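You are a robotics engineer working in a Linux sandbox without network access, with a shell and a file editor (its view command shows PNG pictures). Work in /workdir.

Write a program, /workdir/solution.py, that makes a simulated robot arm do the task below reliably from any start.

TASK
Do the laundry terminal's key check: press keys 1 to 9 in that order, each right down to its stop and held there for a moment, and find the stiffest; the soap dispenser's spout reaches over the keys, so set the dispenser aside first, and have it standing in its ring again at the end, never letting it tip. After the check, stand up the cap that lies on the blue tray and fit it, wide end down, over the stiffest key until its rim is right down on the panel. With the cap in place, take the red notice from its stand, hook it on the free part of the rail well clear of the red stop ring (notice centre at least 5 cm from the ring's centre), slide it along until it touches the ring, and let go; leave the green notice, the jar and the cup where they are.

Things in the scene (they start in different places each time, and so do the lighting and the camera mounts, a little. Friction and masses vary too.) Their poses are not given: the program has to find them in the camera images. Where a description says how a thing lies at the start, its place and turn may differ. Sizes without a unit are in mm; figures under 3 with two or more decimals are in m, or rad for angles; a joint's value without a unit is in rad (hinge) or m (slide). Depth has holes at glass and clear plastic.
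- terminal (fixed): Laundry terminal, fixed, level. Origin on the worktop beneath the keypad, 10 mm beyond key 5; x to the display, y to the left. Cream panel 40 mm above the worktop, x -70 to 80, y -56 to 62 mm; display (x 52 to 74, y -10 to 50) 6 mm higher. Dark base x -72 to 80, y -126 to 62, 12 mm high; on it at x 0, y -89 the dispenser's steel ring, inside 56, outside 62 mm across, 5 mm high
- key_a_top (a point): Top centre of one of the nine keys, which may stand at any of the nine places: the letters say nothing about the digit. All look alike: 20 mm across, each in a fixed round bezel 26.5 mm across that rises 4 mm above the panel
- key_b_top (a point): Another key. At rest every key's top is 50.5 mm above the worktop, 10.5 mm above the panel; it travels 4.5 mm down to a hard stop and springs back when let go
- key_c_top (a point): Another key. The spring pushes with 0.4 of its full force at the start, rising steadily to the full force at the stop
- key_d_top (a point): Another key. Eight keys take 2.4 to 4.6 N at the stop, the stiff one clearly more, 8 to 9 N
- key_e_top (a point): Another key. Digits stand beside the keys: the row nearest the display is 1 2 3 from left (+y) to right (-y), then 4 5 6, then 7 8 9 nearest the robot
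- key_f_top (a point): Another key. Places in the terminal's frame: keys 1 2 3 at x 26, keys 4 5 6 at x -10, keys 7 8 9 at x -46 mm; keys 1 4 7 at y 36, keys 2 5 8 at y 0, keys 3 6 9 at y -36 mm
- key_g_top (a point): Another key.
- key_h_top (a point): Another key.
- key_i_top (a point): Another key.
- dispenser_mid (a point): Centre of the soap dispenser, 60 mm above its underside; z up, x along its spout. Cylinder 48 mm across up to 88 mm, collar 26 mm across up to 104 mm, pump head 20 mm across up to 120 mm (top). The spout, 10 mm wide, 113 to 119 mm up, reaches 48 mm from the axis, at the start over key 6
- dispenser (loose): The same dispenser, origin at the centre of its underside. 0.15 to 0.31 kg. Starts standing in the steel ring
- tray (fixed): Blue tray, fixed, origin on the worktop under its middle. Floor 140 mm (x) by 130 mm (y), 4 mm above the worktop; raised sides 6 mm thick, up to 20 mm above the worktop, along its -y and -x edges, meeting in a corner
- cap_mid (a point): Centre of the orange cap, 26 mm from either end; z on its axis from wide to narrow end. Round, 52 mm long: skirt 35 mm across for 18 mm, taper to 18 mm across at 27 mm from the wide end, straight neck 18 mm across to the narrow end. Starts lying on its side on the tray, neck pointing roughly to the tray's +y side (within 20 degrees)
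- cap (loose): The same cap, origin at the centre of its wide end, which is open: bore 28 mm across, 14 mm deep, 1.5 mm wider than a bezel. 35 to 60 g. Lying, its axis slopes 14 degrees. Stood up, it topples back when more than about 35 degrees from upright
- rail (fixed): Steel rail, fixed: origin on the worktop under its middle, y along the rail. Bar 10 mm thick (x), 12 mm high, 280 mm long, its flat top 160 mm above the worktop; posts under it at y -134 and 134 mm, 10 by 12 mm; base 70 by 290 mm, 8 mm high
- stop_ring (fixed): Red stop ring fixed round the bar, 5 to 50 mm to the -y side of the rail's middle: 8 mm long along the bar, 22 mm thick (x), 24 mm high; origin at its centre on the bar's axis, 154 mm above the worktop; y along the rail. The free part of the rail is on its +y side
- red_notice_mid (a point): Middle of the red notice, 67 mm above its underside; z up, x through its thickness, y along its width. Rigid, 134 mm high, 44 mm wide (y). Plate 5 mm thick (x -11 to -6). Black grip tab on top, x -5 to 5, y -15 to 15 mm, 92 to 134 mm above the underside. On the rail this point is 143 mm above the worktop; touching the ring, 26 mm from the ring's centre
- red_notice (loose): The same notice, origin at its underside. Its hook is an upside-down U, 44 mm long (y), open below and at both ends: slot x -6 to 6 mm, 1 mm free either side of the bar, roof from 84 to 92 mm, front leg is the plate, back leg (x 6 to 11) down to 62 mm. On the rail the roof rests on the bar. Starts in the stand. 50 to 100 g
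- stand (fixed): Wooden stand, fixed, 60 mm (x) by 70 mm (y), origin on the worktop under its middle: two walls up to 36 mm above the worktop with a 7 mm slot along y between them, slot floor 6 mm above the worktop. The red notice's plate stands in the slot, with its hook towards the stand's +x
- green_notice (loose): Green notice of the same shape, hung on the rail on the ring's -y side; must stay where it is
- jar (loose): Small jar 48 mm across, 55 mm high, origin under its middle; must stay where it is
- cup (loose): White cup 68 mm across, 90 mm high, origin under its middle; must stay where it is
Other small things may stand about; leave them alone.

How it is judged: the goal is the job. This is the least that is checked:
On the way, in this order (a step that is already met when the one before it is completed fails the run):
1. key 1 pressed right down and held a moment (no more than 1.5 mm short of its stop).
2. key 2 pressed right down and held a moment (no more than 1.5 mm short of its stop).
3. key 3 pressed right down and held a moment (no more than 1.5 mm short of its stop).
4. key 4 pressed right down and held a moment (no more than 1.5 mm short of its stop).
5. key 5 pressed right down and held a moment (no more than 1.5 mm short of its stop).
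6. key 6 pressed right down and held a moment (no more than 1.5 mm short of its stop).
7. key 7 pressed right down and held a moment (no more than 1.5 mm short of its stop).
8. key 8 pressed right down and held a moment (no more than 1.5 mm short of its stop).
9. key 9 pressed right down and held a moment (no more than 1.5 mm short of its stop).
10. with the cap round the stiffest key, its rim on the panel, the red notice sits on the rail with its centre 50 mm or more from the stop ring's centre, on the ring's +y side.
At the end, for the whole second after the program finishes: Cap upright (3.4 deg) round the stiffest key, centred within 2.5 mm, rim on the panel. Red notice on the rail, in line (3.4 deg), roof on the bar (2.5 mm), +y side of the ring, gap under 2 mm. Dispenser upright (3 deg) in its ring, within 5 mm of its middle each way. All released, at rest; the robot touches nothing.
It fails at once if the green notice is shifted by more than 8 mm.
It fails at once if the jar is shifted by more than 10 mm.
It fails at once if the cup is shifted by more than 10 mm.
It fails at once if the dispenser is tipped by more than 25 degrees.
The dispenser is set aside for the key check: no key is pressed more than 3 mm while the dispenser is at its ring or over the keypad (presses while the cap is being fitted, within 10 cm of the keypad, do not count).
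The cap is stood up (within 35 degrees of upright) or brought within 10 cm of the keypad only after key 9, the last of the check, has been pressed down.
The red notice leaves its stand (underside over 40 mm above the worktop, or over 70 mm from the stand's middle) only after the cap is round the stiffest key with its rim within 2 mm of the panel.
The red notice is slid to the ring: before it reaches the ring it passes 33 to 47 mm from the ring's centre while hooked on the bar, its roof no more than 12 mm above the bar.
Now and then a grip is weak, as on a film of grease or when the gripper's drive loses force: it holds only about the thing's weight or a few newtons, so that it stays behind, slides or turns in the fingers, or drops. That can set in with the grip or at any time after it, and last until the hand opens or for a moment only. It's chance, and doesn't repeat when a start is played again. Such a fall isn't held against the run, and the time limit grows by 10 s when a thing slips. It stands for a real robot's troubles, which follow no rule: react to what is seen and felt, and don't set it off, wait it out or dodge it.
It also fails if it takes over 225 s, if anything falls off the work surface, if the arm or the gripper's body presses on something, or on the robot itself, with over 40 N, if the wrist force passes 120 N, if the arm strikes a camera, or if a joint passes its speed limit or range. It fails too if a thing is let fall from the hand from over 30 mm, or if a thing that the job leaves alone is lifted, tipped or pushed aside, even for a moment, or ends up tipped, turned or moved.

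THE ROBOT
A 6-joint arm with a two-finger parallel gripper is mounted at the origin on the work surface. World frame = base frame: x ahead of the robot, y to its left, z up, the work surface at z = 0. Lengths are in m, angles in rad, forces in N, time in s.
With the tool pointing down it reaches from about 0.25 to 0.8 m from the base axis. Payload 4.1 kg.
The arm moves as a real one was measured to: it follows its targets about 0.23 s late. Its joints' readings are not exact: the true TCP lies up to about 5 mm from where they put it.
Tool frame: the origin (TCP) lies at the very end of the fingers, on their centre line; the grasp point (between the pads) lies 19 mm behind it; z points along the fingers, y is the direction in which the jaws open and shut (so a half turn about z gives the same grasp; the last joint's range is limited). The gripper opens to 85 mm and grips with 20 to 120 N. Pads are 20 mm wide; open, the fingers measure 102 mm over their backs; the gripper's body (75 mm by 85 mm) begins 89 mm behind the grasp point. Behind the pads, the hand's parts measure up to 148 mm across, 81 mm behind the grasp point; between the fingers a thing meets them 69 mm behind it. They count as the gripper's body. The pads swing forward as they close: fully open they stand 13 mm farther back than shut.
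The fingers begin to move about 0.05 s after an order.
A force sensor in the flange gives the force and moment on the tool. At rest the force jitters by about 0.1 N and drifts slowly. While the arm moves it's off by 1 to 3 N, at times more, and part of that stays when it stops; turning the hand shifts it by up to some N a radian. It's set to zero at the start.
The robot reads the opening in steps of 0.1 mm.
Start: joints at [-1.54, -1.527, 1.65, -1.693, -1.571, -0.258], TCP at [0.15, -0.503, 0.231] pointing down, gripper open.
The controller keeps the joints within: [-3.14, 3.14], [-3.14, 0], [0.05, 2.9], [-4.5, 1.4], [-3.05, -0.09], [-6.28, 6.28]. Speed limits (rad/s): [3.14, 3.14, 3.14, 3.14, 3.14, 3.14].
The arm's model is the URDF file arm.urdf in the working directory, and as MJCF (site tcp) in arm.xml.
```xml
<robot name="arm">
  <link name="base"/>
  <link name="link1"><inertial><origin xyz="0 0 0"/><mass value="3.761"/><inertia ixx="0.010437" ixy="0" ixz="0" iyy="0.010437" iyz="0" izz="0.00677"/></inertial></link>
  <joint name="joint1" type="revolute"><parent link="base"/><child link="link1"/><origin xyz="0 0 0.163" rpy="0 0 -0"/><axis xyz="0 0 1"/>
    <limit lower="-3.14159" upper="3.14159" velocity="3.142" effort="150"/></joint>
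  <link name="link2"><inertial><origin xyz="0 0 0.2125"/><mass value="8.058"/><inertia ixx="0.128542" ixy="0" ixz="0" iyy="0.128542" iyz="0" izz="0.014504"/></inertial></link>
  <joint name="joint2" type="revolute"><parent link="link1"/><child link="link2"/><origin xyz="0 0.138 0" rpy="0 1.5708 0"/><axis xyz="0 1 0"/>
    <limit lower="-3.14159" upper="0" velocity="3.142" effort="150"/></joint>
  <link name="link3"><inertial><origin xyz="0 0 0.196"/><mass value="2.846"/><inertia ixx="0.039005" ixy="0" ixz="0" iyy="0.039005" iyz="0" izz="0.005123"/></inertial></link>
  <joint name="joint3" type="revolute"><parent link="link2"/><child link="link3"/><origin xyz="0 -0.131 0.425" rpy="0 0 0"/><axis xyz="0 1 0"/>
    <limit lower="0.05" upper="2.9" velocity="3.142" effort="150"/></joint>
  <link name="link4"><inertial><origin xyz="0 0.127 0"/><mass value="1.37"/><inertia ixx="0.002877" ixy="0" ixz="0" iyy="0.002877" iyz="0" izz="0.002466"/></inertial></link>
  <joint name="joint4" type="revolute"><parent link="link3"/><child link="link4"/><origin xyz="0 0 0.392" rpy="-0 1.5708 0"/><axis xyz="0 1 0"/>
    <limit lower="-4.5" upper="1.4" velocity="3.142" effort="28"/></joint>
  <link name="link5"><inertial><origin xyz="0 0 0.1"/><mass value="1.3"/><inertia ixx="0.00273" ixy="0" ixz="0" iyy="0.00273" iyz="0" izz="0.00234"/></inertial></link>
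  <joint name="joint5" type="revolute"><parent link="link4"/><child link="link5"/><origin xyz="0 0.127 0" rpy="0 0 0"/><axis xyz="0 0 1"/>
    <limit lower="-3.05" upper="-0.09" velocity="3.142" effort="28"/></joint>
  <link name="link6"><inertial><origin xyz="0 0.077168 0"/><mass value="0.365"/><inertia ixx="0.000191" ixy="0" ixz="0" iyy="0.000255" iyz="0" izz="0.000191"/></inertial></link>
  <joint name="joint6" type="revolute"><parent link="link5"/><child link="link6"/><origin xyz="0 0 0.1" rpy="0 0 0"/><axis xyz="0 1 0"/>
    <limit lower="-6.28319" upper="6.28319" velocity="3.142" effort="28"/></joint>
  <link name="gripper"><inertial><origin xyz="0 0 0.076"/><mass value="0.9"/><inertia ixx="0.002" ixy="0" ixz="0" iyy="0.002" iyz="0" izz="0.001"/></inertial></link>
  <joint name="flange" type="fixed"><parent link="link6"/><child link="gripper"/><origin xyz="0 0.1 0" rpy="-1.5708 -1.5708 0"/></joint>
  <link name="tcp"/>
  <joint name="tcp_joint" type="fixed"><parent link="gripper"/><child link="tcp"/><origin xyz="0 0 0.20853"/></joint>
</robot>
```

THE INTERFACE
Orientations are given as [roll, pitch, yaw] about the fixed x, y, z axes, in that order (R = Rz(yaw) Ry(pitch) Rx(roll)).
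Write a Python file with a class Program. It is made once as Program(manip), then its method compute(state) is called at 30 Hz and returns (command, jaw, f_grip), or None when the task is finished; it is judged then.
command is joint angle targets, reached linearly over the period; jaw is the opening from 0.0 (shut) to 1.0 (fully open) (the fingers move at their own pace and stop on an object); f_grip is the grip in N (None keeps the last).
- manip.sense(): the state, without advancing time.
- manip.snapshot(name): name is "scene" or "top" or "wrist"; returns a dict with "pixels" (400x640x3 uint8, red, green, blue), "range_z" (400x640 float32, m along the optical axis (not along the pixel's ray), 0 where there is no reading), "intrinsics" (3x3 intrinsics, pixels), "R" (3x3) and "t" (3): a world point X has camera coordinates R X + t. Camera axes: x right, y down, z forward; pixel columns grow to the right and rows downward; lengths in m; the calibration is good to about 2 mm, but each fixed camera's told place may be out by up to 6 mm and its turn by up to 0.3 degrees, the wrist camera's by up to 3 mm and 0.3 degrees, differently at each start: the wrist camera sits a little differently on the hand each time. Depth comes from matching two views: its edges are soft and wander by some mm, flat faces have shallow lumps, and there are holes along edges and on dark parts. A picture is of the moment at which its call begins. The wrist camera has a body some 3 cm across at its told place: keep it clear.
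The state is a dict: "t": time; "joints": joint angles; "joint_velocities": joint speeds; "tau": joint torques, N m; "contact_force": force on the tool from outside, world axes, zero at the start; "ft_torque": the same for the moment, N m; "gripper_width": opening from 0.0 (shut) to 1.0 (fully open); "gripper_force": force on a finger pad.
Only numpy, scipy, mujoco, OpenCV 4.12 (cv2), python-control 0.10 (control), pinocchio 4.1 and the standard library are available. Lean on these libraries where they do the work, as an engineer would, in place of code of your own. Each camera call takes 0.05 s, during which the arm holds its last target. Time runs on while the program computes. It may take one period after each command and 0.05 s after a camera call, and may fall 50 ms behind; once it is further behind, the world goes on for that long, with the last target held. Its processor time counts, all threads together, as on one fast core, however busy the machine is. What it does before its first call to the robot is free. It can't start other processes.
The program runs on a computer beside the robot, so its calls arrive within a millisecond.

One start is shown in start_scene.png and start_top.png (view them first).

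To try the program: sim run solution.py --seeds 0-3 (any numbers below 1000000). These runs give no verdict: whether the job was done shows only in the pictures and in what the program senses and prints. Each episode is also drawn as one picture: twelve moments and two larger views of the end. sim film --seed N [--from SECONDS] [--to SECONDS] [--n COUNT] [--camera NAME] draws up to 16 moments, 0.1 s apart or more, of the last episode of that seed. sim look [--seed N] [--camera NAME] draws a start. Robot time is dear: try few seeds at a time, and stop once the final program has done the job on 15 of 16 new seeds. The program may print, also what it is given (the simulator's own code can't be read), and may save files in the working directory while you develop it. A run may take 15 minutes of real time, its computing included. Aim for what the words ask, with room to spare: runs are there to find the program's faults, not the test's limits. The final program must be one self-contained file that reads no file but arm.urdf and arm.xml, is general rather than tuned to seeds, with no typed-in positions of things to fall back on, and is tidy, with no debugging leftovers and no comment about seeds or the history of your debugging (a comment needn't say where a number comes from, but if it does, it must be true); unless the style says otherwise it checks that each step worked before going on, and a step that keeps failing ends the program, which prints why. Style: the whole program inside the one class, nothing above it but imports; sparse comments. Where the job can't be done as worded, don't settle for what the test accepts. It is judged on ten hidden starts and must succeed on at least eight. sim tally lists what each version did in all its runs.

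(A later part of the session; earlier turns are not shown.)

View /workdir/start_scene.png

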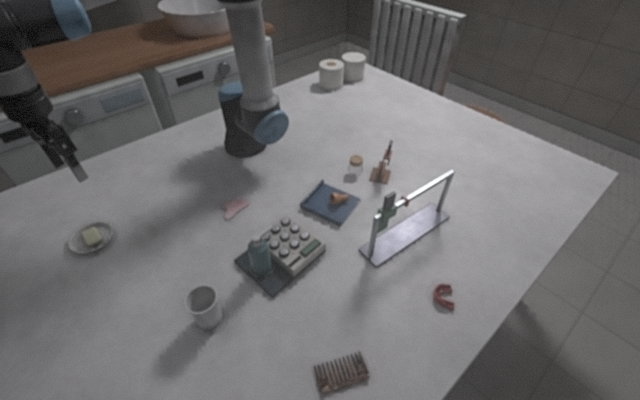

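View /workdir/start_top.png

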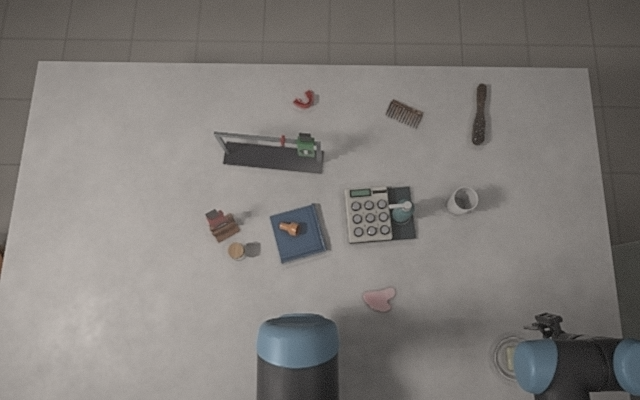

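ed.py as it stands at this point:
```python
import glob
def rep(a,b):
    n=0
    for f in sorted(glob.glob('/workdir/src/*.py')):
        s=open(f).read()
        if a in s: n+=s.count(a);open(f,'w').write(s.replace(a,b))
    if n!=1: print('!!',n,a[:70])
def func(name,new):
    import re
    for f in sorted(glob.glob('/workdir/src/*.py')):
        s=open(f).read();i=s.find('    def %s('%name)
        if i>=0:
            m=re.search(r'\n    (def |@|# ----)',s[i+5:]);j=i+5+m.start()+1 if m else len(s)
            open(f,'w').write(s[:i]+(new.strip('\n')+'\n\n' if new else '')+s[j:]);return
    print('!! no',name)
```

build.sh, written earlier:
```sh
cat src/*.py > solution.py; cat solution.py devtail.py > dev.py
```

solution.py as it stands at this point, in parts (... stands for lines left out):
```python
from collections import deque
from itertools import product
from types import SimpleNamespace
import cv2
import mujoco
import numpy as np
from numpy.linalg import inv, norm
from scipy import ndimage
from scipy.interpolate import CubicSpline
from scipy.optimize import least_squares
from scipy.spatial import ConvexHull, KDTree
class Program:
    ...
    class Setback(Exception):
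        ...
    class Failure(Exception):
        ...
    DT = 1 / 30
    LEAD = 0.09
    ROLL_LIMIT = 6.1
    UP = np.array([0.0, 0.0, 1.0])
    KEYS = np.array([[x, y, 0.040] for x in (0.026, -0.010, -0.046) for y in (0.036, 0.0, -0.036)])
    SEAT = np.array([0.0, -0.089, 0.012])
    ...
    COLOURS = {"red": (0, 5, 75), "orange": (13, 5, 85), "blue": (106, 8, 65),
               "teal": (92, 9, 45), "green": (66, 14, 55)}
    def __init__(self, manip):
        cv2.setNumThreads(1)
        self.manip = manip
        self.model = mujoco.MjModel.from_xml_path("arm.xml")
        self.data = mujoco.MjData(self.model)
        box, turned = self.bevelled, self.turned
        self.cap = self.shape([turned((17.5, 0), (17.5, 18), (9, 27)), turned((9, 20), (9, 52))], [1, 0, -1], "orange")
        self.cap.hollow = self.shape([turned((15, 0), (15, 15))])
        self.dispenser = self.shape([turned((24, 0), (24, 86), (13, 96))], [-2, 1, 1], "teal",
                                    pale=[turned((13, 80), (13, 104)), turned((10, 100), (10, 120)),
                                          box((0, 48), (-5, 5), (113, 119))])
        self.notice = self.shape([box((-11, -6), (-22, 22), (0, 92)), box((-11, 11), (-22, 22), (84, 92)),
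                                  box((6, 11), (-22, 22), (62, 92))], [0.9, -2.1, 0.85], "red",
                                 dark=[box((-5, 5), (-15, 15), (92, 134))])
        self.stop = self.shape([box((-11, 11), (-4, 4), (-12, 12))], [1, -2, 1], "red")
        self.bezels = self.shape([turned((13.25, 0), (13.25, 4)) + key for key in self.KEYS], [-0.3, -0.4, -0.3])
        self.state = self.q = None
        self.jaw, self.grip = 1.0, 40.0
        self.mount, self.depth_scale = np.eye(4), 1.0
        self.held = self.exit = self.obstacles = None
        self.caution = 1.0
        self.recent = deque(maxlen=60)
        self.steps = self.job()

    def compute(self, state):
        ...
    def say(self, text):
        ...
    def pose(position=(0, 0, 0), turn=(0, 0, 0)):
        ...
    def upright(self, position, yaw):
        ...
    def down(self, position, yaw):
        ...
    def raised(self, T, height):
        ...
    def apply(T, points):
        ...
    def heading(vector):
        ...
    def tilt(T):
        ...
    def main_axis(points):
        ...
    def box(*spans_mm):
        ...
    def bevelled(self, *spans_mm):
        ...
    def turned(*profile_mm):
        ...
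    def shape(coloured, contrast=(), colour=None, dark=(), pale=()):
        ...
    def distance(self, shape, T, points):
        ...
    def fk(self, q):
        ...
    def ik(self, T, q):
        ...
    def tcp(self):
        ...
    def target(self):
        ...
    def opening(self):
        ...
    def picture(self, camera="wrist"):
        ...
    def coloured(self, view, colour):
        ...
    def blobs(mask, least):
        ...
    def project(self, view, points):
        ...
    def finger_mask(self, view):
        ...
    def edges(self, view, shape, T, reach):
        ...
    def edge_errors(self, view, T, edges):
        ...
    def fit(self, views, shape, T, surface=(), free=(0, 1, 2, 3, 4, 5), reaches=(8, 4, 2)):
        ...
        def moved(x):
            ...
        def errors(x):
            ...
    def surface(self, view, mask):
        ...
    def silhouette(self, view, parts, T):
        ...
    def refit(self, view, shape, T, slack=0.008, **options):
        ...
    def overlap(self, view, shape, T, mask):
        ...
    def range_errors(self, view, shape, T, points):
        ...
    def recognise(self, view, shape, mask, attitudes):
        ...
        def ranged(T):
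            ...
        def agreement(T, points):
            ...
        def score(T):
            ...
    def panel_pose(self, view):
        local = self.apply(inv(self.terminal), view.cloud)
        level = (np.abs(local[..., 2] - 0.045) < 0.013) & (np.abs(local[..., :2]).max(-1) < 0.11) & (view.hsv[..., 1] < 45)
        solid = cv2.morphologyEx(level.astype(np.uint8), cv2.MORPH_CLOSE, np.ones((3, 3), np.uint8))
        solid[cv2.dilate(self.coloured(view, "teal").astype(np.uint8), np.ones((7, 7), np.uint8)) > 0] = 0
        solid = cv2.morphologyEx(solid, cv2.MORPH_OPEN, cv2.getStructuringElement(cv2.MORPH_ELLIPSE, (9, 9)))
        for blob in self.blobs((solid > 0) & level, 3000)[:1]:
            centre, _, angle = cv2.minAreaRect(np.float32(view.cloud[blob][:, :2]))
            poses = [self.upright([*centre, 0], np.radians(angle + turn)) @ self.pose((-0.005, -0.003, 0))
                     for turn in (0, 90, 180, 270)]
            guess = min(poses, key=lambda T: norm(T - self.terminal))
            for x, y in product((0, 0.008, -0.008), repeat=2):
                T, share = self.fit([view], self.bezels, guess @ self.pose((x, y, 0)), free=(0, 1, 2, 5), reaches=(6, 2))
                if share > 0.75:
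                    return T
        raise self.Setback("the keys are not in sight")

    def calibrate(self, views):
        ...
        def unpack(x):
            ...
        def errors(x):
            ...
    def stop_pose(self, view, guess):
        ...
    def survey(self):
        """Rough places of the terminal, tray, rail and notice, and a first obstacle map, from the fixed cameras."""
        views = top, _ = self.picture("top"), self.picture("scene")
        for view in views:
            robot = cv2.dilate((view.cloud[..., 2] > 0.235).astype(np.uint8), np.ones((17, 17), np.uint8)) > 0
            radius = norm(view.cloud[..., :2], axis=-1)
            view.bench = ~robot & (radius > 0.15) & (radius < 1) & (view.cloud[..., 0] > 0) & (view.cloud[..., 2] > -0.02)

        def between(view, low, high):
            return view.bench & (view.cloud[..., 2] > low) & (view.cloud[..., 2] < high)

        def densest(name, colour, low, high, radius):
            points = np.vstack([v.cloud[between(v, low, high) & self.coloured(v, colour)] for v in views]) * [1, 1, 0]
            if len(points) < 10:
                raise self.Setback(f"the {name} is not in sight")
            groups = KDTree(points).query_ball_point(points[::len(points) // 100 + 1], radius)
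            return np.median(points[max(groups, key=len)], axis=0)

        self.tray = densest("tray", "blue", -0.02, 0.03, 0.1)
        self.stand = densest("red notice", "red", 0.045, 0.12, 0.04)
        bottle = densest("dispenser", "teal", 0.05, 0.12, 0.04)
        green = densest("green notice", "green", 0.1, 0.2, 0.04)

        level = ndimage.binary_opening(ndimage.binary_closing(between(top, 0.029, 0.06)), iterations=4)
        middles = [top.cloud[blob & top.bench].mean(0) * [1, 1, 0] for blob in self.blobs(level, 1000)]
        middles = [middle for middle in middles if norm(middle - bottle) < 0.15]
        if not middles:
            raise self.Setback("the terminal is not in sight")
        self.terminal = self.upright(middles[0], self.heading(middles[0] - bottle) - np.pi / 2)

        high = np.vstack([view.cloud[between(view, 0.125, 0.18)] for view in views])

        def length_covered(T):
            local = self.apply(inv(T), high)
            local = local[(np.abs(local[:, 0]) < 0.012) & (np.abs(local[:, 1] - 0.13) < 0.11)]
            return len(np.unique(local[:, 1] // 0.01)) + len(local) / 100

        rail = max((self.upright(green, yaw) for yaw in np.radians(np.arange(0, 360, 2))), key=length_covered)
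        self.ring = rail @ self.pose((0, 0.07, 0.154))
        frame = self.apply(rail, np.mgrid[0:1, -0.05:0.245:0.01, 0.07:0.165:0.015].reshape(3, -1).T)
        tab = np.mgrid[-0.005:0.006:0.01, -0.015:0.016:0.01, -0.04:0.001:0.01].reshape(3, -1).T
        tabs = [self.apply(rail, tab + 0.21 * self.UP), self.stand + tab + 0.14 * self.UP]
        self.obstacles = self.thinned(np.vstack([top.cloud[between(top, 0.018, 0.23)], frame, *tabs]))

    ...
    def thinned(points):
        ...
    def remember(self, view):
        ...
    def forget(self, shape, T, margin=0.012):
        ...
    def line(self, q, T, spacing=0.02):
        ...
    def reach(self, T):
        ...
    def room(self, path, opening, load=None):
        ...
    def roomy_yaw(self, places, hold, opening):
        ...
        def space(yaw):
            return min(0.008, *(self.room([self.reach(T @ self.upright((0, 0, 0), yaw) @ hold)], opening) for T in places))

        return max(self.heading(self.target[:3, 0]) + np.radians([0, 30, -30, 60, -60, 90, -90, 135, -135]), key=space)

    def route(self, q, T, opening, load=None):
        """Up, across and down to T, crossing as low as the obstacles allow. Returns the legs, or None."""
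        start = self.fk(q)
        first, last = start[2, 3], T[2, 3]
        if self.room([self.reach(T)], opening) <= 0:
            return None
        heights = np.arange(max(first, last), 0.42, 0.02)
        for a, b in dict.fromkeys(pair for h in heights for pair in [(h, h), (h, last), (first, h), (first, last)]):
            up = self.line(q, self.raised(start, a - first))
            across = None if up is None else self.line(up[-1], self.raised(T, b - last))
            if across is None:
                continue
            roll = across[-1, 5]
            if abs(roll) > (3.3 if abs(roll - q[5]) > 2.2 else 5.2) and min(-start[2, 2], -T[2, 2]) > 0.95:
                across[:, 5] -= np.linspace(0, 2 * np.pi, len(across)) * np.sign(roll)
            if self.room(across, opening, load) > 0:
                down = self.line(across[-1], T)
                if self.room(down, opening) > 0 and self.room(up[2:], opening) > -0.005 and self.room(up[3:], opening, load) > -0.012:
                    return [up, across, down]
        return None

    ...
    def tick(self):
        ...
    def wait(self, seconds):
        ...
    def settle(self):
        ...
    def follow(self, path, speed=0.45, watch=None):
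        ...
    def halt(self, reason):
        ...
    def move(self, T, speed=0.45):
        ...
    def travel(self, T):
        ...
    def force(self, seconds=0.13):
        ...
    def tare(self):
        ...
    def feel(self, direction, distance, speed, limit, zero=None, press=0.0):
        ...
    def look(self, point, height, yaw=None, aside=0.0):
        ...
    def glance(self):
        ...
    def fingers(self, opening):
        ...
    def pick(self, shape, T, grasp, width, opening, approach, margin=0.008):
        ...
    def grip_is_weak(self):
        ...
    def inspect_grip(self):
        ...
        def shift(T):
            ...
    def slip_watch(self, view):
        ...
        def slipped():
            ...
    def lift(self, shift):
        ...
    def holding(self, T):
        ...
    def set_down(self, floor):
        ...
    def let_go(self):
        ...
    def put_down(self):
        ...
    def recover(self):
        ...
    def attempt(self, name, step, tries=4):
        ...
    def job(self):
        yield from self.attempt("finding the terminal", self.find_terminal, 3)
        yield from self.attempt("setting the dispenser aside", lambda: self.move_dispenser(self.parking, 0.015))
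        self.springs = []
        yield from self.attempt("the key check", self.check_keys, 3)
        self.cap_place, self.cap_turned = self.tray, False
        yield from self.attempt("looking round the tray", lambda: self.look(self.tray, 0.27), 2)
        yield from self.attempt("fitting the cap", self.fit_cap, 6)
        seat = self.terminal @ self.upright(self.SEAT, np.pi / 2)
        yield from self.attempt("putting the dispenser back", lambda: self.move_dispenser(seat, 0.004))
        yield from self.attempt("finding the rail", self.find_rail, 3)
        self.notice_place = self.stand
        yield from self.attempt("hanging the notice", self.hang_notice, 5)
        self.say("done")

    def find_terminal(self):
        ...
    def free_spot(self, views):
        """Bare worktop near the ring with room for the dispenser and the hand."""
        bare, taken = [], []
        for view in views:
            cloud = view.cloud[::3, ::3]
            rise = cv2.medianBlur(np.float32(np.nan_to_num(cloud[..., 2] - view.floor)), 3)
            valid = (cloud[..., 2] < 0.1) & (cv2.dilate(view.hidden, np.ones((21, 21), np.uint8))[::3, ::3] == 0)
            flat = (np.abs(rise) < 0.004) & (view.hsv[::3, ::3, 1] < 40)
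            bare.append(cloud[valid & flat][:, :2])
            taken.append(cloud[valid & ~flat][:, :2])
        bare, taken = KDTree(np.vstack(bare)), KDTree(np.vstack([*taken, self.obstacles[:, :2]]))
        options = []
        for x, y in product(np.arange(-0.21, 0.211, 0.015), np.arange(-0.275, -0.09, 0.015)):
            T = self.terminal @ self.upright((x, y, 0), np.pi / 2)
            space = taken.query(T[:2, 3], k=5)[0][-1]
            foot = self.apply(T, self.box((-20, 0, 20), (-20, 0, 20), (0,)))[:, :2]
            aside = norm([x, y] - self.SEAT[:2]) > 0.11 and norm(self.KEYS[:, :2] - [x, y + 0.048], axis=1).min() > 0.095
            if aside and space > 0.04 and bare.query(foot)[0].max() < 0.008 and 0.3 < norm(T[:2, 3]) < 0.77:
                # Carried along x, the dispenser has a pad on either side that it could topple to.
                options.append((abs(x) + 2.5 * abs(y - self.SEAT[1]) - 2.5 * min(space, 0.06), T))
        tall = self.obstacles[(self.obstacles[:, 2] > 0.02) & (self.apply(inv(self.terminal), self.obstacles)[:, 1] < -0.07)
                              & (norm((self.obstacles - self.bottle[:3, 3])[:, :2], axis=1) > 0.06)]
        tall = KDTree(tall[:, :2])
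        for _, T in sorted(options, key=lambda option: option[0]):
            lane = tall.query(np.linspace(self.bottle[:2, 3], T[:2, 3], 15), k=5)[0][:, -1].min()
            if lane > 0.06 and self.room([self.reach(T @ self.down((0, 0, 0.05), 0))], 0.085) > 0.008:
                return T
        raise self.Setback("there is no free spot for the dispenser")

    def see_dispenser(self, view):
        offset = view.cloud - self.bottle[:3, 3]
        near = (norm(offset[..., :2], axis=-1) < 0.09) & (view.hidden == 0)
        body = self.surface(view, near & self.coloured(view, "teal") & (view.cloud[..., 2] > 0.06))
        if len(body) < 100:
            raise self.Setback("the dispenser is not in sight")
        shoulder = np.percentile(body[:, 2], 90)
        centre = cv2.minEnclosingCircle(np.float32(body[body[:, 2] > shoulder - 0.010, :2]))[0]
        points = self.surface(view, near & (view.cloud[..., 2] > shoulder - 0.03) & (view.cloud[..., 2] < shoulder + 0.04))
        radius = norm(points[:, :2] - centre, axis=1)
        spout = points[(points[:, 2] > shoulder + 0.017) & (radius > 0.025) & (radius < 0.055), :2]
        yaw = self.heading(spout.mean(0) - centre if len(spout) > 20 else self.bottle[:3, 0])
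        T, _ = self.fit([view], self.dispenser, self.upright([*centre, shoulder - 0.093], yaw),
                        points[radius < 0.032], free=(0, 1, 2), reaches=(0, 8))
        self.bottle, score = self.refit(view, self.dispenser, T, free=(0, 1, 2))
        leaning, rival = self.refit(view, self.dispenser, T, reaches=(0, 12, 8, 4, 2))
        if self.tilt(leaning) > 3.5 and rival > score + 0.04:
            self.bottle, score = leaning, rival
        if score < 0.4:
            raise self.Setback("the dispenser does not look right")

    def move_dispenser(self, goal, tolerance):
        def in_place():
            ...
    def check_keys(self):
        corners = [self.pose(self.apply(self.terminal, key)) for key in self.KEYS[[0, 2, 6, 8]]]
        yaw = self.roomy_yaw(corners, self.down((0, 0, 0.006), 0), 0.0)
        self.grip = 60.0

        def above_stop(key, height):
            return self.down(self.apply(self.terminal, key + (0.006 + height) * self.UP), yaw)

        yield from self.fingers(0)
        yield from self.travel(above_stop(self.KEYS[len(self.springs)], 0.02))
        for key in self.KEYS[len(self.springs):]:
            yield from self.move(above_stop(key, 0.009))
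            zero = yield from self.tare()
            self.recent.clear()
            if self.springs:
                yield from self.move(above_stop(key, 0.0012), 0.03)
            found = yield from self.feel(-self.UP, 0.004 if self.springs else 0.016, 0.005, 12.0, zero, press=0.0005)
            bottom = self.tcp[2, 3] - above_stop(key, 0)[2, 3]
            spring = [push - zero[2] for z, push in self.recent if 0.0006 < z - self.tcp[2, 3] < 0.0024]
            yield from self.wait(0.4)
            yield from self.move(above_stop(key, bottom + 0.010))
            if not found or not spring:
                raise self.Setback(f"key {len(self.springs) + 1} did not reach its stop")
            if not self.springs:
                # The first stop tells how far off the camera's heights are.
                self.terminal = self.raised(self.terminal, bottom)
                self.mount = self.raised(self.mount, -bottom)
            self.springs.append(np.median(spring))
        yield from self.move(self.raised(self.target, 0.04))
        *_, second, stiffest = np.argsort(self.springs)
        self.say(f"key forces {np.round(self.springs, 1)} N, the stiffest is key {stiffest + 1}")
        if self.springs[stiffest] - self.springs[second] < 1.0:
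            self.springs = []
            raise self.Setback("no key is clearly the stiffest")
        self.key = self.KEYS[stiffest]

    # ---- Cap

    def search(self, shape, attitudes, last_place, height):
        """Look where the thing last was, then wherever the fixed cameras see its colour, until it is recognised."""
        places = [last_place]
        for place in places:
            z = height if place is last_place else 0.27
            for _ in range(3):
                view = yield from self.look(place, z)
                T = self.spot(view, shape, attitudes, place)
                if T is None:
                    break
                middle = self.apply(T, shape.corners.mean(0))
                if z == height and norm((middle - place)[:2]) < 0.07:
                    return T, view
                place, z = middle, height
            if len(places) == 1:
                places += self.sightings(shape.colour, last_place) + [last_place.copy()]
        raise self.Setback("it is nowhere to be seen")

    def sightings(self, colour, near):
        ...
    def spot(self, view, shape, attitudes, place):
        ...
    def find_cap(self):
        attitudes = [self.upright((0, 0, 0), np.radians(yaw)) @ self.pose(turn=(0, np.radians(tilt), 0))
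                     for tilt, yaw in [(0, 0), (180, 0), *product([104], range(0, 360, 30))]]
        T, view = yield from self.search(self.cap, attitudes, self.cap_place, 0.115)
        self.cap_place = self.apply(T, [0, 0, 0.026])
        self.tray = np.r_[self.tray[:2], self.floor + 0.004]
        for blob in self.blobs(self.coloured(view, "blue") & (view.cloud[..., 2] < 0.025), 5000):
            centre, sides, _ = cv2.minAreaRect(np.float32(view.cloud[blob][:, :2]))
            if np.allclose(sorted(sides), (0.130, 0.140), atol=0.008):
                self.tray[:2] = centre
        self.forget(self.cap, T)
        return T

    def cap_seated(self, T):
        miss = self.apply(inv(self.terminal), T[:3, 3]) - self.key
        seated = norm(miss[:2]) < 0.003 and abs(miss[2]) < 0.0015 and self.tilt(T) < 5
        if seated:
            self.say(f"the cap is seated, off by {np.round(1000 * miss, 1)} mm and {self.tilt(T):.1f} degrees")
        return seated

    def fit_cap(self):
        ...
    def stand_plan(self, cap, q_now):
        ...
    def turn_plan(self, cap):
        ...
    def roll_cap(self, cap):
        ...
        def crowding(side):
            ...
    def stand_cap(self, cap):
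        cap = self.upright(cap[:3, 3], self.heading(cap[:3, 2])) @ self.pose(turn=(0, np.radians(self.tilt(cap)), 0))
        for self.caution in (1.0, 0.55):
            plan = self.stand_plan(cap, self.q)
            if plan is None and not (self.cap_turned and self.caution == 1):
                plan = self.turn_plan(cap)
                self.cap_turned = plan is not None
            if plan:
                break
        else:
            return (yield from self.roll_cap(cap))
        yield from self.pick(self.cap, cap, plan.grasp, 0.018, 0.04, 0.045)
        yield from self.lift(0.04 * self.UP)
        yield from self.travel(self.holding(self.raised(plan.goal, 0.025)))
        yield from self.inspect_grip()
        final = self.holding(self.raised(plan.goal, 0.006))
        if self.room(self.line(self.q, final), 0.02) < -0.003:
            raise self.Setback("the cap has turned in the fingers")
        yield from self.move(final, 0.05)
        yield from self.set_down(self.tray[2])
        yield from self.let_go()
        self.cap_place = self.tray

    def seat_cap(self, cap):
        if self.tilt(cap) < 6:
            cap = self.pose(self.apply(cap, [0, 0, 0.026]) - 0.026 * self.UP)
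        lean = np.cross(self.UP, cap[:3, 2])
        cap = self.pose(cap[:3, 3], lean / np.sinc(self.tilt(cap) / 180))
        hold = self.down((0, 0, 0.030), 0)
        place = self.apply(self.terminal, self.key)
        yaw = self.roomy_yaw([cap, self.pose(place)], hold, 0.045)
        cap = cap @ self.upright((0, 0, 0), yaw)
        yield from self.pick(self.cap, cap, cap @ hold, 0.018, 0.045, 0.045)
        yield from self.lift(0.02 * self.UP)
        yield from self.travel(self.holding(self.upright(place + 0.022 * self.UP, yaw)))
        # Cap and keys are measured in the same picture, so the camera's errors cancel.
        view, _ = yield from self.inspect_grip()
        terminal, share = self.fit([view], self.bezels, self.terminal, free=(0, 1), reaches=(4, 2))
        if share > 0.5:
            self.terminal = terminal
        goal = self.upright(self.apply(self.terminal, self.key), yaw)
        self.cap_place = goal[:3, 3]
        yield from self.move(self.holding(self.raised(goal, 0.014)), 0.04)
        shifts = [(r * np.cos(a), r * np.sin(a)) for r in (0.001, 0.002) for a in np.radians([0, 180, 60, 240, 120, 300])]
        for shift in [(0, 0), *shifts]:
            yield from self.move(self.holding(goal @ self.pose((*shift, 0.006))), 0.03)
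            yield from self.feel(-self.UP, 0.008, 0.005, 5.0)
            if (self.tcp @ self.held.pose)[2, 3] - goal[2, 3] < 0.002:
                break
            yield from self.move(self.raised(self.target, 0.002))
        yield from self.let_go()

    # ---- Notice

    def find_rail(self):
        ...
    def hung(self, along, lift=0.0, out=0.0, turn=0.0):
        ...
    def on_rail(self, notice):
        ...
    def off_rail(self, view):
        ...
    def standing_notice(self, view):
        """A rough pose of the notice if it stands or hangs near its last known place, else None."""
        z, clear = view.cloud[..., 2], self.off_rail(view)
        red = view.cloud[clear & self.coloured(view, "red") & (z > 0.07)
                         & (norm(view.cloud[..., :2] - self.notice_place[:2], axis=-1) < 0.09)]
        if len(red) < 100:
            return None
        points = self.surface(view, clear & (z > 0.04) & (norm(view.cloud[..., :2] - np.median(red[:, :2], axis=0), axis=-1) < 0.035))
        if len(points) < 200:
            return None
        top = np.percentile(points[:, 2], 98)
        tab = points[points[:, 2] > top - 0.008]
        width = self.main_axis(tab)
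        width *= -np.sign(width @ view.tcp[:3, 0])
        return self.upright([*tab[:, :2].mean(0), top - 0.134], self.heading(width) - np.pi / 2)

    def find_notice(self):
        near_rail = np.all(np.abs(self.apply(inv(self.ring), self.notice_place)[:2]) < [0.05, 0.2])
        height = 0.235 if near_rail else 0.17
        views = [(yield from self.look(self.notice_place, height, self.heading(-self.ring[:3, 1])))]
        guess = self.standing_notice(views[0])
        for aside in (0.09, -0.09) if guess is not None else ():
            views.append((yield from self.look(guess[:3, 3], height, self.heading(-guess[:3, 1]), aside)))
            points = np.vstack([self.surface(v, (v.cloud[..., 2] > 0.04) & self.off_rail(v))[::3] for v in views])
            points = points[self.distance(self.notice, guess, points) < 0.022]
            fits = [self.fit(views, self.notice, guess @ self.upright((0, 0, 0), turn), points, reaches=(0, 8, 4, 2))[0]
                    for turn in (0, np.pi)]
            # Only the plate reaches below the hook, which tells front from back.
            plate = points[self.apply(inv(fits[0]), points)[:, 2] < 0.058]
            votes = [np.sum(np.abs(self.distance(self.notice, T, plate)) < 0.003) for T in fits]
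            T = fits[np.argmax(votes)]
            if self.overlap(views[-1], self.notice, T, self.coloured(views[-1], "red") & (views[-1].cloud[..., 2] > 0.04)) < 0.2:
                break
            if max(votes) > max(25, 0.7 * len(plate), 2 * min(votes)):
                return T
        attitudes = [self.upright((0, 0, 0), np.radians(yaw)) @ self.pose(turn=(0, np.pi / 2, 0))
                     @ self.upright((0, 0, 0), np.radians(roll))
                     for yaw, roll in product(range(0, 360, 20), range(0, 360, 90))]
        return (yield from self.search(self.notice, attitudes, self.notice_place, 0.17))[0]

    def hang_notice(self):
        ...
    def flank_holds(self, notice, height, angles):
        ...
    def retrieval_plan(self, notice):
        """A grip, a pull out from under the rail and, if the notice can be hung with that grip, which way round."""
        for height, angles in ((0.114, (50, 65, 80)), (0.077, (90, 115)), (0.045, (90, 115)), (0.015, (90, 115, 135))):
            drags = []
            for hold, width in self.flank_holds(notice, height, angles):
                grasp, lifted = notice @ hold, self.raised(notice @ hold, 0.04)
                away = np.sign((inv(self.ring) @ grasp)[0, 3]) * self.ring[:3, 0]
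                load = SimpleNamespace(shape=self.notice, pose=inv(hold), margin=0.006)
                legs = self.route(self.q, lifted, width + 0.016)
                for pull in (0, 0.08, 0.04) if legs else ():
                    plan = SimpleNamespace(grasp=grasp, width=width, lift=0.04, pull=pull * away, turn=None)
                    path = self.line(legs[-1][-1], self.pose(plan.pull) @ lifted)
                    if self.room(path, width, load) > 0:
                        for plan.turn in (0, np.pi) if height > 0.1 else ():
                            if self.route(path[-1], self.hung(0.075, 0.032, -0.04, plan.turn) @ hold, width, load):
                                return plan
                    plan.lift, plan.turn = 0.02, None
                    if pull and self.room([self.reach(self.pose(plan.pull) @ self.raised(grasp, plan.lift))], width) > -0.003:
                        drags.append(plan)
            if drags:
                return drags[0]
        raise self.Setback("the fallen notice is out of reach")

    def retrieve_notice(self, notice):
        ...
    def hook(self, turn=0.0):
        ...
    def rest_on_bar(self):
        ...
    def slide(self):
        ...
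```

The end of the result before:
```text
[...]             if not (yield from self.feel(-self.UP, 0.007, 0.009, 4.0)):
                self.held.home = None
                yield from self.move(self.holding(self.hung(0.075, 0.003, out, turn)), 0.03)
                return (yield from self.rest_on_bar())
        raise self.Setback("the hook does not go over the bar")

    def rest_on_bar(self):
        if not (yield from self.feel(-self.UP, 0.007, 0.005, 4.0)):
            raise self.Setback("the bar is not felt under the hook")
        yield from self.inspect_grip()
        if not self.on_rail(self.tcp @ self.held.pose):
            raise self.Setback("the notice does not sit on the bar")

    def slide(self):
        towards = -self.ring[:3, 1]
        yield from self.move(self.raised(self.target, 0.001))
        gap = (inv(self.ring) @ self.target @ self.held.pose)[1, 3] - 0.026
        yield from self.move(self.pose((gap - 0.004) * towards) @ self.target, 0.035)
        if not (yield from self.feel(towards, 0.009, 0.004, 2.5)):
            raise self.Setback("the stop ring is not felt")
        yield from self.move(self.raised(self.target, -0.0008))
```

```bash
cd /workdir && cat > e20.py <<'EOF'
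from ed import *
rep('''        self.state = self.q = None
        self.jaw, self.grip = 1.0, 40.0
        self.mount, self.depth_scale = np.eye(4), 1.0
        self.held = self.exit = self.obstacles = None
        self.caution = 1.0
        self.recent = deque(maxlen=60)
''','''        self.state = self.q = self.q_before = None
        self.jaw, self.grip = 1.0, 40.0
        self.mount, self.depth_scale, self.white = np.eye(4), 1.0, None
        self.held = self.exit = self.obstacles = self.floor = None
        self.terminal = self.bottle = self.parking = self.key = None
        self.tray = self.cap_place = self.ring = self.notice_place = None
        self.caution, self.cap_turned = 1.0, False
        self.springs = []
        self.recent = deque(maxlen=60)
''')
rep('''        self.springs = []
        yield from self.attempt("the key check", self.check_keys, 3)
        self.cap_place, self.cap_turned = self.tray, False
''','''        yield from self.attempt("the key check", self.check_keys, 3)
''')
rep('''        self.notice_place = self.stand
''','')
rep('self.tray = densest("tray"','self.tray = self.cap_place = densest("tray"')
rep('self.stand = densest(','self.notice_place = densest(')
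rep('self.stand + tab','self.notice_place + tab')
rep('''        for self.caution in (1.0, 0.55):
            plan = self.stand_plan(cap, self.q)
            if plan is None and not (self.cap_turned and self.caution == 1):''','''        for caution in (1.0, 0.55):
            self.caution = caution
            plan = self.stand_plan(cap, self.q)
            if plan is None and not (self.cap_turned and caution == 1):''')
rep('''                    plan = SimpleNamespace(grasp=grasp, width=width, lift=0.04, pull=pull * away, turn=None)
                    path = self.line(legs[-1][-1], self.pose(plan.pull) @ lifted)
                    if self.room(path, width, load) > 0:
                        for plan.turn in (0, np.pi) if height > 0.1 else ():
                            if self.route(path[-1], self.hung(0.075, 0.032, -0.04, plan.turn) @ hold, width, load):
                                return plan
                    plan.lift, plan.turn = 0.02, None
                    if pull and self.room([self.reach(self.pose(plan.pull) @ self.raised(grasp, plan.lift))], width) > -0.003:
                        drags.append(plan)
''','''                    plan = SimpleNamespace(grasp=grasp, width=width, lift=0.02, pull=pull * away, turn=None)
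                    path = self.line(legs[-1][-1], self.pose(plan.pull) @ lifted)
                    if height > 0.1 and self.room(path, width, load) > 0:
                        for turn in (0, np.pi):
                            if self.route(path[-1], self.hung(0.075, 0.032, -0.04, turn) @ hold, width, load):
                                plan.lift, plan.turn = 0.04, turn
                                return plan
                    drawn_out = self.pose(plan.pull) @ self.raised(grasp, plan.lift)
                    if pull and self.room([self.reach(drawn_out)], width) > -0.003:
                        drags.append(plan)
''')
rep('def search(self, shape, attitudes','def search(self, name, shape, attitudes')
rep('"it is nowhere to be seen"','f"the {name} is nowhere to be seen"')
rep('self.search(self.cap,','self.search("cap", self.cap,')
rep('self.search(self.notice,','self.search("notice", self.notice,')
rep('abs(miss[2]) < 0.0015 and','-0.0025 < miss[2] < 0.0015 and')
rep('''        level = (np.abs(local[..., 2] - 0.045) < 0.013) & (np.abs(local[..., :2]).max(-1) < 0.11) & (view.hsv[..., 1] < 45)
''','''        level = (np.abs(local - 0.045 * self.UP) < [0.11, 0.11, 0.013]).all(-1) & (view.hsv[..., 1] < 45)
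''')
rep('''            view.bench = ~robot & (radius > 0.15) & (radius < 1) & (view.cloud[..., 0] > 0) & (view.cloud[..., 2] > -0.02)
''','''            ahead = (view.cloud[..., 0] > 0) & (radius > 0.15) & (radius < 1)
            view.bench = ahead & ~robot & (view.cloud[..., 2] > -0.02)
''')
rep('''            return min(0.008, *(self.room([self.reach(T @ self.upright((0, 0, 0), yaw) @ hold)], opening) for T in places))

        return max(self.heading(self.target[:3, 0]) + np.radians([0, 30, -30, 60, -60, 90, -90, 135, -135]), key=space)
''','''            turned = self.upright((0, 0, 0), yaw) @ hold
            return min(0.008, *(self.room([self.reach(T @ turned)], opening) for T in places))

        return max(self.heading(self.target[:3, 0]) + np.radians([0, 30, -30, 60, -60, 90, -90, 135, -135]), key=space)
''')
rep('''                if self.room(down, opening) > 0 and self.room(up[2:], opening) > -0.005 and self.room(up[3:], opening, load) > -0.012:
''','''                if (self.room(down, opening) > 0 and self.room(up[2:], opening) > -0.005
                        and self.room(up[3:], opening, load) > -0.012):
''')
rep('''            aside = norm([x, y] - self.SEAT[:2]) > 0.11 and norm(self.KEYS[:, :2] - [x, y + 0.048], axis=1).min() > 0.095
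''','''            spout_to_keys = norm(self.KEYS[:, :2] - [x, y + 0.048], axis=1).min()
            aside = norm([x, y] - self.SEAT[:2]) > 0.11 and spout_to_keys > 0.095
''')
rep('''        tall = self.obstacles[(self.obstacles[:, 2] > 0.02) & (self.apply(inv(self.terminal), self.obstacles)[:, 1] < -0.07)
                              & (norm((self.obstacles - self.bottle[:3, 3])[:, :2], axis=1) > 0.06)]
        tall = KDTree(tall[:, :2])
''','''        local = self.apply(inv(self.terminal), self.obstacles)
        beside = (local[:, 1] < -0.07) & (norm((local - self.SEAT)[:, :2], axis=1) > 0.06)
        tall = KDTree(self.obstacles[beside & (local[:, 2] > 0.02), :2])
''')
rep('''        points = self.surface(view, near & (view.cloud[..., 2] > shoulder - 0.03) & (view.cloud[..., 2] < shoulder + 0.04))
''','''        points = self.surface(view, near & (np.abs(view.cloud[..., 2] - shoulder - 0.005) < 0.035))
''')
rep('''        shifts = [(r * np.cos(a), r * np.sin(a)) for r in (0.001, 0.002) for a in np.radians([0, 180, 60, 240, 120, 300])]
''','''        angles = np.radians([0, 180, 60, 240, 120, 300])
        shifts = [(r * np.cos(a), r * np.sin(a)) for r, a in product((0.001, 0.002), angles)]
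''')
rep('''        points = self.surface(view, clear & (z > 0.04) & (norm(view.cloud[..., :2] - np.median(red[:, :2], axis=0), axis=-1) < 0.035))
''','''        near = norm(view.cloud[..., :2] - np.median(red[:, :2], axis=0), axis=-1) < 0.035
        points = self.surface(view, clear & near & (z > 0.04))
''')
rep('''            fits = [self.fit(views, self.notice, guess @ self.upright((0, 0, 0), turn), points, reaches=(0, 8, 4, 2))[0]
                    for turn in (0, np.pi)]
''','''            fits = [self.fit(views, self.notice, start, points, reaches=(0, 8, 4, 2))[0]
                    for start in (guess, guess @ self.upright((0, 0, 0), np.pi))]
''')
rep('''            if self.overlap(views[-1], self.notice, T, self.coloured(views[-1], "red") & (views[-1].cloud[..., 2] > 0.04)) < 0.2:
''','''            red = self.coloured(views[-1], "red") & (views[-1].cloud[..., 2] > 0.04)
            if self.overlap(views[-1], self.notice, T, red) < 0.2:
''')
rep('''            yield from self.move(self.raised(self.target, 0.002))
        yield from self.let_go()
''','''            yield from self.move(self.raised(self.target, 0.002))
            if self.held.loosened:
                yield from self.inspect_grip()
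        yield from self.let_go()
''')
EOF
python e20.py; sh build.sh; awk 'length>120{print FILENAME": "$0}' src/*.py; python -m pyflakes solution.py 2>/dev/null; python -c "import solution"; grep -n "self\.stand\b" solution.py; nproc; cat ends.py; time sim run solution.py --seeds 300-303
```

```text
src/b_vision.py:                 T, share = self.fit([view], self.bezels, guess @ self.pose((x, y, 0)), free=(0, 1, 2, 5), reaches=(6, 2))
src/c_motion.py:         velocity = np.convolve(np.ones(int(np.ceil(cruise / self.DT))), np.hanning(int(ramp / self.DT) + 3)[1:-1] ** 0.5)
src/d_job.py:         if (yield from self.feel(self.hung(0, turn=turn)[:3, 0], 0.016, 0.025, 5.0, np.array(self.state["contact_force"]))):
4
import sys,glob,os,cv2,numpy as np
I=[]
for s in sys.argv[1:]:
    f=sorted(glob.glob(f'pics/film_*_{s}.png'),key=os.path.getmtime)[-1];I.append(cv2.resize(cv2.imread(f)[675:],None,fx=.8,fy=.8))
cv2.imwrite('pics/m.png',np.vstack([np.hstack(I[i:i+2]) for i in range(0,len(I),2)]))
seed 300: ran (108.24 s, 0.97 s of it while the program computed)
  peaks (forces smoothed over 0.04 s; joint_speed as a share of its limit): {'wrist_N': 18.06, 'joint_speed': 0.64}
  printed:
    [ 17.9 s] the dispenser stands 149.5 mm from the middle of its ring
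    [ 44.5 s] key forces [2.7 4.1 2.2 3.4 7.5 3.  2.3 2.6 3.4] N, the stiffest is key 5
    [ 71.2 s] the cap is seated, off by [-0.2  0.7 -0.3] mm and 0.5 degrees
    [ 83.5 s] the dispenser stands 1.5 mm from the middle of its ring
    [106.9 s] the notice hangs against the ring, measured gap -0.4 mm
    [106.9 s] done
seed 301: ran (99.19 s, 10.86 s of it while the program computed)
  peaks (forces smoothed over 0.04 s; joint_speed as a share of its limit): {'wrist_N': 19.03, 'joint_speed': 0.66}
  printed:
    [ 17.5 s] setting the dispenser aside: the dispenser is not in sight
    [ 18.4 s] setting the dispenser aside: the dispenser does not look right
    [ 19.5 s] the dispenser stands 149.5 mm from the middle of its ring
    [ 46.1 s] key forces [1.9 3.  7.1 3.1 3.6 3.1 4.3 2.9 3.7] N, the stiffest is key 3
    [ 56.4 s] fitting the cap: the cap is nowhere to be seen
    [ 64.8 s] fitting the cap: the cap is nowhere to be seen
    [ 73.2 s] fitting the cap: the cap is nowhere to be seen
    [ 81.4 s] fitting the cap: the cap is nowhere to be seen
    [ 89.5 s] fitting the cap: the cap is nowhere to be seen
    [ 97.7 s] fitting the cap: the cap is nowhere to be seen
    [ 97.7 s] stopped: fitting the cap failed 6 times
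seed 302: ran (117.62 s, 2.87 s of it while the program computed)
  peaks (forces smoothed over 0.04 s; joint_speed as a share of its limit): {'wrist_N': 18.94, 'joint_speed': 0.66}
  printed:
    [ 17.7 s] the dispenser stands 149.4 mm from the middle of its ring
    [ 44.2 s] key forces [3.1 3.2 3.5 2.9 2.7 2.2 7.1 3.  2.2] N, the stiffest is key 7
    [ 81.0 s] the cap is seated, off by [ 0.1 -1.2 -0.4] mm and 1.2 degrees
    [ 92.7 s] the dispenser stands 2.3 mm from the middle of its ring
    [116.3 s] the notice hangs against the ring, measured gap -0.6 mm
    [116.3 s] done
seed 303: ran (106.27 s, 0.93 s of it while the program computed)
  peaks (forces smoothed over 0.04 s; joint_speed as a share of its limit): {'wrist_N': 19.29, 'joint_speed': 0.66}
  printed:
    [ 17.7 s] the dispenser stands 151.5 mm from the middle of its ring
    [ 44.2 s] key forces [6.8 3.1 2.2 3.2 2.5 2.7 3.  3.3 4.5] N, the stiffest is key 1
    [ 68.9 s] the cap is seated, off by [ 1.   0.4 -0.3] mm and 0.5 degrees
    [ 80.5 s] the dispenser stands 1.1 mm from the middle of its ring
    [104.9 s] the notice hangs against the ring, measured gap -0.3 mm
    [104.9 s] done
seed 300 drawn, picture: /workdir/pics/film_58_300.png
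seed 301 drawn, picture: /workdir/pics/film_58_301.png
seed 302 drawn, picture: /workdir/pics/film_58_302.png
seed 303 drawn, picture: /workdir/pics/film_58_303.png
4 run

real	4m47.216s
user	0m0.052s
sys	0m0.022s
```

View /workdir/pics/film_58_301.png

```bash
cd /workdir && cat devtail.py off.py sn.py; ls *.py; ls data | head -50
```

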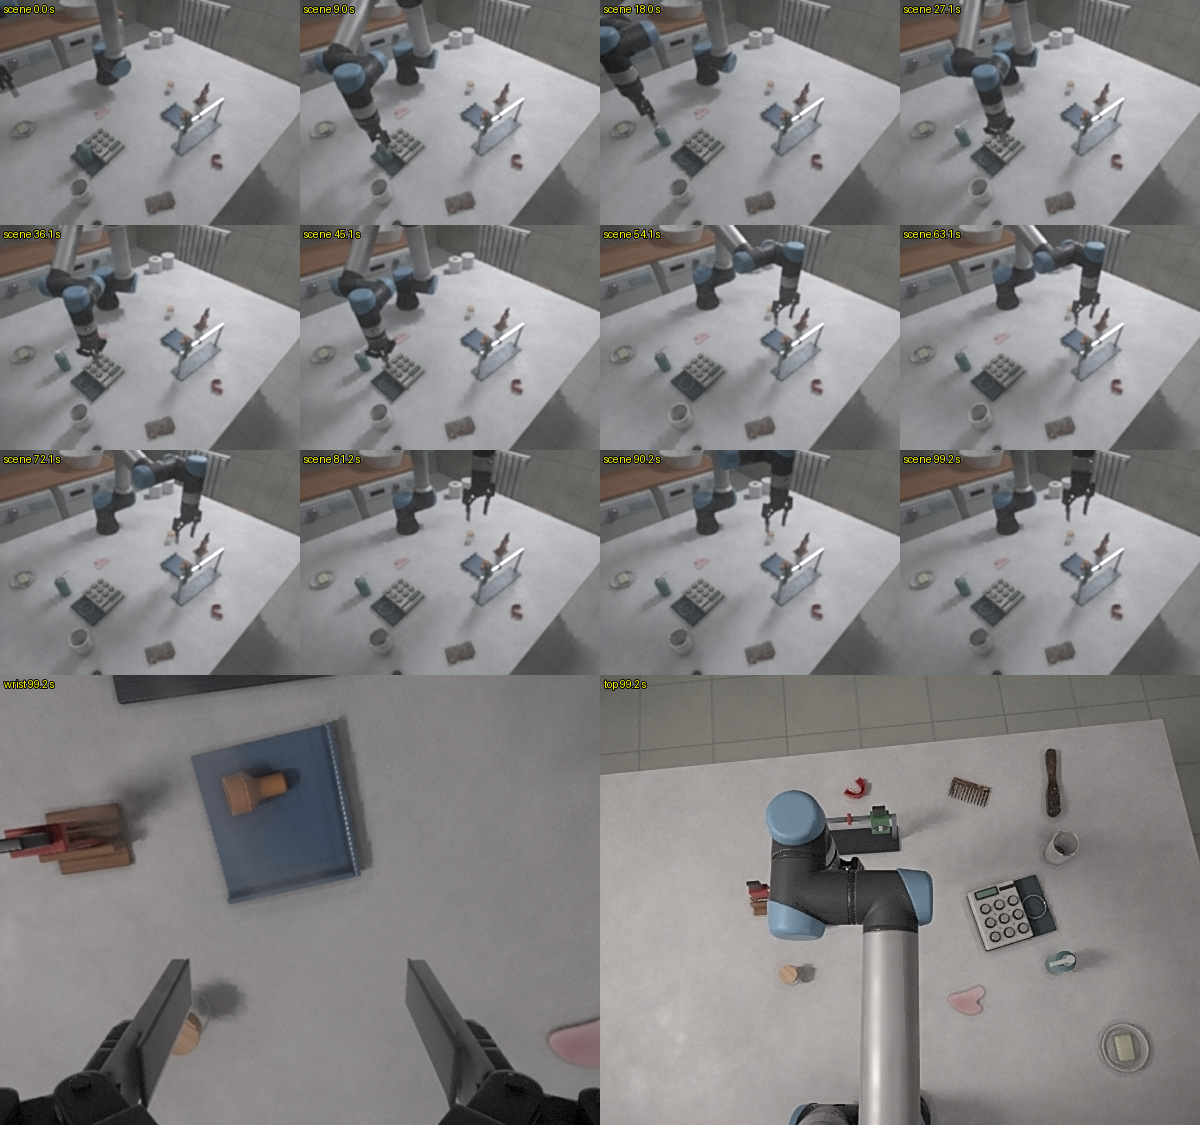

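```text

import time,pickle,traceback,sys
Base=Program
def ps(T): return '%s r%s'%((T[:3,3]*1000).round(1),np.degrees(cv2.Rodrigues(T[:3,:3])[0].ravel()).round(1))
np.set_printoptions(suppress=True,precision=4,linewidth=160)
class Tap:
    def __init__(s,m,p): s.m=m;s.p=p
    def snapshot(s,n):
        t=time.time();c=s.m.snapshot(n);s.p.ws+=time.time()-t;
        if sys._getframe(1).f_code.co_name=='picture': s.p.snaps.append(dict(c,name=n,st=s.p.state,mount=s.p.mount.copy(),ds=s.p.depth_scale,obs=s.p.obstacles,held=s.p.held and s.p.held.pose.copy()))
        return c
    def sense(s): return s.m.sense()
class Program(Base):
    def __init__(s,m):
        s.w0=time.time();s.ws=0;s.snaps=[];s.log=[];Base.__init__(s,Tap(m,s))
    def compute(s,st):
        try: r=Base.compute(s,st)
        except Exception: print(traceback.format_exc());r=None
        g=s.steps;w=[]
        while g is not None and hasattr(g,'gi_code'): w.append(g.gi_code.co_name);g=g.gi_yieldfrom
        s.log.append(dict(st,T=s.tcp,Tc=s.target,w=w,held=bool(s.held)))
        if r is None or (st['t']>222 and len(s.log)%150==0):
            f='data/r_%d.pkl'%int(abs(s.snaps[0]['t'][0])*1e7);print(f,len(s.snaps),'snaps; wall %.0f in snaps %.0f compute'%(time.time()-s.w0,s.ws),round(st['t']-len(s.log)/30,1))
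            pickle.dump((s.log,len(s.snaps),{k:v for k,v in vars(s).items() if isinstance(v,np.ndarray)}),open(f,'wb'))
            for i in range(0,len(s.snaps),20): pickle.dump(s.snaps[i:i+20],open(f+str(i),'wb'))
        return r
    def say(s,t): Base.say(s,'#%d %s'%(len(s.snaps)-1,t))
    def calibrate(s,v): Base.calibrate(s,v);s.say('mount '+ps(s.mount)+' term '+ps(s.terminal))
    def see_dispenser(s,v): Base.see_dispenser(s,v);s.say('bottle '+ps(inv(s.terminal)@s.bottle))
    def recognise(s,*a):
        T,sc=Base.recognise(s,*a)
        if T is not None: s.say('recog %s tilt %.1f hd %.0f score %.2f'%((T[:3,3]*1000).round(1),s.tilt(T),np.degrees(s.heading(T[:3,2])),sc))
        return T,sc
    def inspect_grip(s):
        a=s.held.pose.copy();r=yield from Base.inspect_grip(s);s.say('grip d '+ps(inv(a)@s.held.pose)+' w %.1f f %.0f'%(s.opening*1000,s.state['gripper_force']));return r
    def feel(s,*a,**k):
        p=s.target;r=yield from Base.feel(s,*a,**k)
        if s.held: s.say('feel %s %.1f of %.1f'%(r,norm((s.tcp-p)[:3,3])*1000,a[1]*1000))
        return r
    def stop_pose(s,*a): T=Base.stop_pose(s,*a);s.say('ring '+ps(T));return T
    def cap_seated(s,T):
        m=s.apply(inv(s.terminal),T[:3,3])-s.key
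        if norm(m)<.03: s.say('seat miss %s mountz %.1f'%((m*1000).round(1),s.mount[2,3]*1000))
        return Base.cap_seated(s,T)
    def on_rail(s,T): s.say('on_rail? '+ps(inv(s.hung(.026))@T));return Base.on_rail(s,T)
import pickle,numpy as np,cv2,glob,time
np.set_printoptions(precision=4,suppress=True,linewidth=160)
src=''.join(open(f).read() for f in sorted(glob.glob('src/*.py')))
if 'def job' not in src: src+='    def job(self): yield\n'
exec(compile(src,'solution.py','exec'))
class M:
    def snapshot(s,n): return s.c
def mk():
    p=Program(M());return p
def see(p,c):
    p.manip.c=c;p.state=c['st']
    if 'mount' in c: p.mount=c['mount']
    if 'ds' in c: p.depth_scale=c['ds'];p.obstacles=c['obs']
    return p.picture(c['name'])
def draw(p,v,items,crop=None,z=3):
    im=cv2.resize(v.rgb[...,::-1].clip(0,255).astype('u1'),None,fx=z,fy=z,interpolation=cv2.INTER_CUBIC)
    for sh,T in items:
        for part in sh.parts:
            u=(p.project(v,p.apply(T,part))+.5)*z-.5
            cv2.polylines(im,[cv2.convexHull(np.int32(u.round()))],True,(0,255,0),1)
    if crop:
        c=p.project(v,p.apply(items[0][1],items[0][0].corners)).mean(0)*z
        im=cv2.getRectSubPix(im,(crop,crop),tuple(map(float,c)))
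    return im
def ps(T): return '%s rot %s'%((T[:3,3]*1000).round(1),np.degrees(cv2.Rodrigues(T[:3,:3])[0].ravel()).round(2))
from ld import ld
def L(f):
    log,S,V=ld(f);p=mk();see(p,S[0]);vars(p).update(V);return p,S
from off import *
import sys
I=[]
for a in sys.argv[1:]:
    f,n=a.split(':');log,S,V=ld(f)
    for i in n.split(','):
        im=S[int(i)]['pixels'][...,::-1].copy();cv2.putText(im,f'{f} #{i}',(5,20),0,.6,(0,255,255),1);I.append(im)
while len(I)%3:I.append(I[0]*0)
cv2.imwrite('pics/m.png',np.vstack([np.hstack(I[i:i+3]) for i in range(0,len(I),3)]))
core.py
dev.py
devi.py
devtail.py
e20.py
ed.py
ends.py
inj.py
inj2.py
inj3.py
ld.py
lg.py
off.py
probe0.py
probe1.py
sn.py
solution.py
t1.py
t10.py
t11.py
t2.py
t3.py
t4.py
t5.py
t6.py
t7.py
t8.py
t9.py
ut.py
r_153991.pkl
r_153991.pkl0
r_244962.pkl
r_244962.pkl0
r_252013.pkl
r_252013.pkl0
r_257154.pkl
r_257154.pkl0
r_272301.pkl
r_272301.pkl0
r_317257.pkl
r_317257.pkl0
r_332340.pkl
r_332340.pkl0
r_352826.pkl
r_352826.pkl0
r_380785.pkl
r_380785.pkl0
r_422896.pkl
r_422896.pkl0
r_455665.pkl
r_455665.pkl0
r_602347.pkl
r_602347.pkl0
r_627796.pkl
r_627796.pkl0
r_834547.pkl
r_834547.pkl0
r_867934.pkl
r_867934.pkl0
r_878091.pkl
r_878091.pkl0
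```

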